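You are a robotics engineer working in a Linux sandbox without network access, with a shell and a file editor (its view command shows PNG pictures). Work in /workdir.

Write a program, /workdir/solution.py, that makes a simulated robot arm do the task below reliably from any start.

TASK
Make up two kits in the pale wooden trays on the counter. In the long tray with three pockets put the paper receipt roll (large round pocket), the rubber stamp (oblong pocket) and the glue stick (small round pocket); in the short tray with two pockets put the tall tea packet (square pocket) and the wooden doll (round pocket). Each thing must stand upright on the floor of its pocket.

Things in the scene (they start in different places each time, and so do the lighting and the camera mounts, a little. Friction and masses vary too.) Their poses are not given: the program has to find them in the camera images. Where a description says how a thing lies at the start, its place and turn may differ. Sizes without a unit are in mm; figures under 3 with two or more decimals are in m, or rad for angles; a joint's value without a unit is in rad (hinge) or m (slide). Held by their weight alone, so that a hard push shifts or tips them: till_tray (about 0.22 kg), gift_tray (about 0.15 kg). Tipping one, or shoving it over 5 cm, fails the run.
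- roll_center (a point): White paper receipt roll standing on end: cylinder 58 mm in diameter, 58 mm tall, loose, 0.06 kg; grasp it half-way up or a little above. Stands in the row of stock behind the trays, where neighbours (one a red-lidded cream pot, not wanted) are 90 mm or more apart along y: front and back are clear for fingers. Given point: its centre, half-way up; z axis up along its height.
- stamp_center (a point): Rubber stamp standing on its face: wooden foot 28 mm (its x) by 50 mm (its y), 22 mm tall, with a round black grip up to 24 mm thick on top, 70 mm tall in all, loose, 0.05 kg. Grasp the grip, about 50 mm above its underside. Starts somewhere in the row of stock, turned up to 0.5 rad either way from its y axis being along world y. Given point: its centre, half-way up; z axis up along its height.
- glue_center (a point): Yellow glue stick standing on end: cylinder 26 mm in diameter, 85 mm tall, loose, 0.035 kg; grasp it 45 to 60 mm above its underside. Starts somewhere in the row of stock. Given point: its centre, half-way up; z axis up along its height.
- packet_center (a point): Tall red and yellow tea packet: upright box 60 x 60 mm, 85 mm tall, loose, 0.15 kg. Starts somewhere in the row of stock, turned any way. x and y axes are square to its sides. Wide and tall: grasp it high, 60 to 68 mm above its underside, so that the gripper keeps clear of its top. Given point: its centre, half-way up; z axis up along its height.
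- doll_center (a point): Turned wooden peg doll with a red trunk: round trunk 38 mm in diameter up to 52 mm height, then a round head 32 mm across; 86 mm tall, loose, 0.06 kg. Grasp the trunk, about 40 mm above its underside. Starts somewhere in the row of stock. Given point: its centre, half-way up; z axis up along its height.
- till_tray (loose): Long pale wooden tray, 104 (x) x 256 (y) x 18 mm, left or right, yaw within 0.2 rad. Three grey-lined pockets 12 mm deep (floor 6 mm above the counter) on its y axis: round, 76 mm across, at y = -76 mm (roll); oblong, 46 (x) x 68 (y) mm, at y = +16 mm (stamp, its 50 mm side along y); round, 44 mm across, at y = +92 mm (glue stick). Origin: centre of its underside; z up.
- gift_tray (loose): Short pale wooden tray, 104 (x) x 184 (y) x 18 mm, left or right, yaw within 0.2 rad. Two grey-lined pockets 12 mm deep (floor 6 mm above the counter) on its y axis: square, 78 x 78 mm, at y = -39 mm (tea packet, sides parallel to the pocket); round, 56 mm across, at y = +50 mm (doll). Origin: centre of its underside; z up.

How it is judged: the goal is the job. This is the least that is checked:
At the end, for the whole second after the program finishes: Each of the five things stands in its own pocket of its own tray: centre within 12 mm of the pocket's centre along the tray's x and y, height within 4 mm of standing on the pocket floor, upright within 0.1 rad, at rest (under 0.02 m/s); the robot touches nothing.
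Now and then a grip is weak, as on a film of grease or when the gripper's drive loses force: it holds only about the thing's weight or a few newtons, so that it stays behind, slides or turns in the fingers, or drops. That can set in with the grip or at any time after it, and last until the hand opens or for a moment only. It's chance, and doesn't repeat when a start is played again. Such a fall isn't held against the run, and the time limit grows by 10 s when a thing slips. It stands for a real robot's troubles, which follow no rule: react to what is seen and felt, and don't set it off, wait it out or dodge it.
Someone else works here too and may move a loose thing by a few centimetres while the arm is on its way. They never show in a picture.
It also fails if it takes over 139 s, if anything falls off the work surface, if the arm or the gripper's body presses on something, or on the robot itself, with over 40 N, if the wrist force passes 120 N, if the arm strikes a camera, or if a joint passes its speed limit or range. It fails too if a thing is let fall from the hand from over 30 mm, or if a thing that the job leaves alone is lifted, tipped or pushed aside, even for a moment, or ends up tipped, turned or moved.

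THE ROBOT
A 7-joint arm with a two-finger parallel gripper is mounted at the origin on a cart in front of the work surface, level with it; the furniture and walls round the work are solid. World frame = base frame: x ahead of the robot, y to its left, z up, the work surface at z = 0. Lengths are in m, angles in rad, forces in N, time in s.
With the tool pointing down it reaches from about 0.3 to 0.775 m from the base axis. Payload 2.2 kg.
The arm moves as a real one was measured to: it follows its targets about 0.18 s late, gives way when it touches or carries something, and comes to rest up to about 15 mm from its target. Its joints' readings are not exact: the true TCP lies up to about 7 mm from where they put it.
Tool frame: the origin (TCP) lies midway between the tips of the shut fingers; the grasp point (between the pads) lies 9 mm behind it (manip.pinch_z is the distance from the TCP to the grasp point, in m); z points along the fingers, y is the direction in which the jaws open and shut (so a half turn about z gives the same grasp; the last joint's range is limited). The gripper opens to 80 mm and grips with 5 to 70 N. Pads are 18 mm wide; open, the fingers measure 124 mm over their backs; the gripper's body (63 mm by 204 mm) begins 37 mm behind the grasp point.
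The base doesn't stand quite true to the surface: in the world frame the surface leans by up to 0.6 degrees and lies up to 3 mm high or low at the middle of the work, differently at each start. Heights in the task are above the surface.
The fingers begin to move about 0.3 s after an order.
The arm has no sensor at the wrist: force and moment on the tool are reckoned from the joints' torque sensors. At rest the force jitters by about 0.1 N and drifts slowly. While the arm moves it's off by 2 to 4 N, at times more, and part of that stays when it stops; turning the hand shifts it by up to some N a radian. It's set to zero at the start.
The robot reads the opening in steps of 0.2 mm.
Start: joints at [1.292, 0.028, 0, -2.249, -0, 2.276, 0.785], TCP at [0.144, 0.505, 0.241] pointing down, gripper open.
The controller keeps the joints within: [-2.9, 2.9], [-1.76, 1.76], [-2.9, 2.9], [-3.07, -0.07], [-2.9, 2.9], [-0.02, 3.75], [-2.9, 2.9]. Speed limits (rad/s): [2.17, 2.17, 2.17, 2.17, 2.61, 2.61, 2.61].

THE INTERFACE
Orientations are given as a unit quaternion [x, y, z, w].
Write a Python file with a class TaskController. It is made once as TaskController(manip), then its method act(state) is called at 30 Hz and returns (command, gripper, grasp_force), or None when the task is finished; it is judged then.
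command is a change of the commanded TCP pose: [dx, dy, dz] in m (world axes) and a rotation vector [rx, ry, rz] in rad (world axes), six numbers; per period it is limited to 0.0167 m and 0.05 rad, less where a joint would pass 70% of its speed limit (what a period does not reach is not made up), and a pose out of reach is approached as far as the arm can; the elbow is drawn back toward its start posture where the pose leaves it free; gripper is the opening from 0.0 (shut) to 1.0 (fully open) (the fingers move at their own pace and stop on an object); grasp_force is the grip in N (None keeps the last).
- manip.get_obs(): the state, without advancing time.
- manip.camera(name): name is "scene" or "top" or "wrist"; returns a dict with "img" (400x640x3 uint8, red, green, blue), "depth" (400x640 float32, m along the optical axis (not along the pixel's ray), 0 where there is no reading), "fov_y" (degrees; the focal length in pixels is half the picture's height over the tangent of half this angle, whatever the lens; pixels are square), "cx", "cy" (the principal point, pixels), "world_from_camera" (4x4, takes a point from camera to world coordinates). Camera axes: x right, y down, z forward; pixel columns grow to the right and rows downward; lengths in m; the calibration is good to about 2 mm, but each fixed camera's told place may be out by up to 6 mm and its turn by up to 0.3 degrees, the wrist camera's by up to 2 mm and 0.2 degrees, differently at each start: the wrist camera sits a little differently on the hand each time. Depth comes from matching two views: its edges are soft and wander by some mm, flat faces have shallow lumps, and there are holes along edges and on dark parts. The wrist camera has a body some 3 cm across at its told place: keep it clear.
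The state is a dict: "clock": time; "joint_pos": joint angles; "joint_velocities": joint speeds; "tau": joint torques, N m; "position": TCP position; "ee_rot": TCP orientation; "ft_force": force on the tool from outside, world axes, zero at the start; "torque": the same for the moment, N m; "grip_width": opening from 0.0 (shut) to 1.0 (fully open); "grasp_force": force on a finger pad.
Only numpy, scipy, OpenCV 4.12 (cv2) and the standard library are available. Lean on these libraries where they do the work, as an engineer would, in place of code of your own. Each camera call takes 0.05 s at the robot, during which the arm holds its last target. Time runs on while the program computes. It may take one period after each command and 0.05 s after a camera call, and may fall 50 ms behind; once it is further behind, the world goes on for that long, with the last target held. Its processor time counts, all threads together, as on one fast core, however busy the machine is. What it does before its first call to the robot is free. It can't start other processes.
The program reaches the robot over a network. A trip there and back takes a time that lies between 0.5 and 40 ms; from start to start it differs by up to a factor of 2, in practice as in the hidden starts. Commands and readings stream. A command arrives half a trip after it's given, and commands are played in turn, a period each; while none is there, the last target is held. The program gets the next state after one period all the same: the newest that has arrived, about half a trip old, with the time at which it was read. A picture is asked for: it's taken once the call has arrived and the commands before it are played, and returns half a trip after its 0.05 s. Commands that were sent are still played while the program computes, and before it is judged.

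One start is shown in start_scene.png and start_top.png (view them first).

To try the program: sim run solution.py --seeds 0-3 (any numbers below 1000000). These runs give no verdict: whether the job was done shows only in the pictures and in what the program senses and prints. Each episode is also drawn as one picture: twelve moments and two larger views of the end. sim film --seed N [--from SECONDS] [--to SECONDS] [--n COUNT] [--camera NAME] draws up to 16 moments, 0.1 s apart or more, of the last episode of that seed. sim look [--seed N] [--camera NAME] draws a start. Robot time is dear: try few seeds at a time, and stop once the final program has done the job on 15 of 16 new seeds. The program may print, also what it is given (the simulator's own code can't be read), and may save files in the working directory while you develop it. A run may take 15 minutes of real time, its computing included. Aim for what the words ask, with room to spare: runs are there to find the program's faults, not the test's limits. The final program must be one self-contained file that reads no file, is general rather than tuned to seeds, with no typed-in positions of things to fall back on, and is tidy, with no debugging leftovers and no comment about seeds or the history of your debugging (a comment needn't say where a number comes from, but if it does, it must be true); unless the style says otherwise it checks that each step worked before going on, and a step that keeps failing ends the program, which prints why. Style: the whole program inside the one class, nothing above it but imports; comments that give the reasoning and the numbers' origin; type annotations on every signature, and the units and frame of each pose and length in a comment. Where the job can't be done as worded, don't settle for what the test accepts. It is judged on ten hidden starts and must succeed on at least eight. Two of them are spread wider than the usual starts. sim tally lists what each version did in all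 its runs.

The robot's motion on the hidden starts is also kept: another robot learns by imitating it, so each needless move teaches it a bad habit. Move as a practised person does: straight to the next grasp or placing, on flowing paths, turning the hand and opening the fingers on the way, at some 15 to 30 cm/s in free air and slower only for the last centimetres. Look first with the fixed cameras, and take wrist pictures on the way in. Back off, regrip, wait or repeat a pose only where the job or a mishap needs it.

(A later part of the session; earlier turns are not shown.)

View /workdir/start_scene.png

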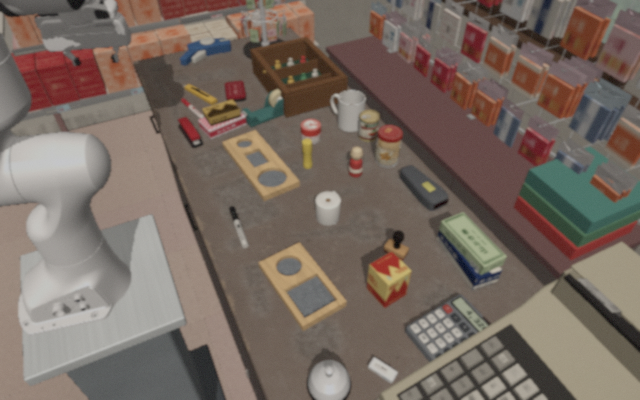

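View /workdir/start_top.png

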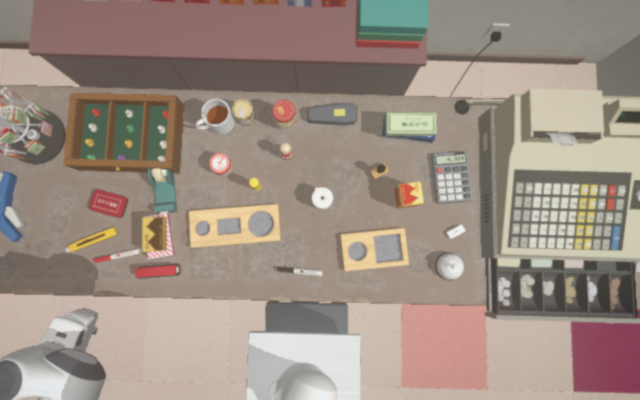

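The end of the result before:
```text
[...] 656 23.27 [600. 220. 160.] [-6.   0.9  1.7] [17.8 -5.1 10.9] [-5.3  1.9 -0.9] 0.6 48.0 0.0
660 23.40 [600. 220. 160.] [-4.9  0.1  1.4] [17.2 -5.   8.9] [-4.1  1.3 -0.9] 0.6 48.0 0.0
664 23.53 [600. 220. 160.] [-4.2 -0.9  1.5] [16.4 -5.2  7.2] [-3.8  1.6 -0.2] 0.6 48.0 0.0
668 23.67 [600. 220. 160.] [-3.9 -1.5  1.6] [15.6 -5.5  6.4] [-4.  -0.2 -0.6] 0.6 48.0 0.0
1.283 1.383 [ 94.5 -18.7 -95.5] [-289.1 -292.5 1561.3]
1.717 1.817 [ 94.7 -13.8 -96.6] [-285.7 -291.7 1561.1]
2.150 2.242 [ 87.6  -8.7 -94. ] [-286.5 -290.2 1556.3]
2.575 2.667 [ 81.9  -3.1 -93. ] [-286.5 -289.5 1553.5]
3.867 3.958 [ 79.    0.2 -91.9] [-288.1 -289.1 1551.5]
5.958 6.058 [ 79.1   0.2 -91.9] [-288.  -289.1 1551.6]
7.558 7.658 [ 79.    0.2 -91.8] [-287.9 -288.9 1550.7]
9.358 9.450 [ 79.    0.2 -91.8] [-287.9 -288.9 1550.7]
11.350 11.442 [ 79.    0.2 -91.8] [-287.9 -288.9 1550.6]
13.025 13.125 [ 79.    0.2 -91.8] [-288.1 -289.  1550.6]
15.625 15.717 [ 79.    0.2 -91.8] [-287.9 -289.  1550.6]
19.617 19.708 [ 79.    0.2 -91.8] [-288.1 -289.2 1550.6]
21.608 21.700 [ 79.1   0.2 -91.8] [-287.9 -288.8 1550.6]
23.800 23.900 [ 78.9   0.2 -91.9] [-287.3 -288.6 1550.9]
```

View /workdir/w0.png

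View /workdir/w1.png

View /workdir/w2.png

View /workdir/w3.png

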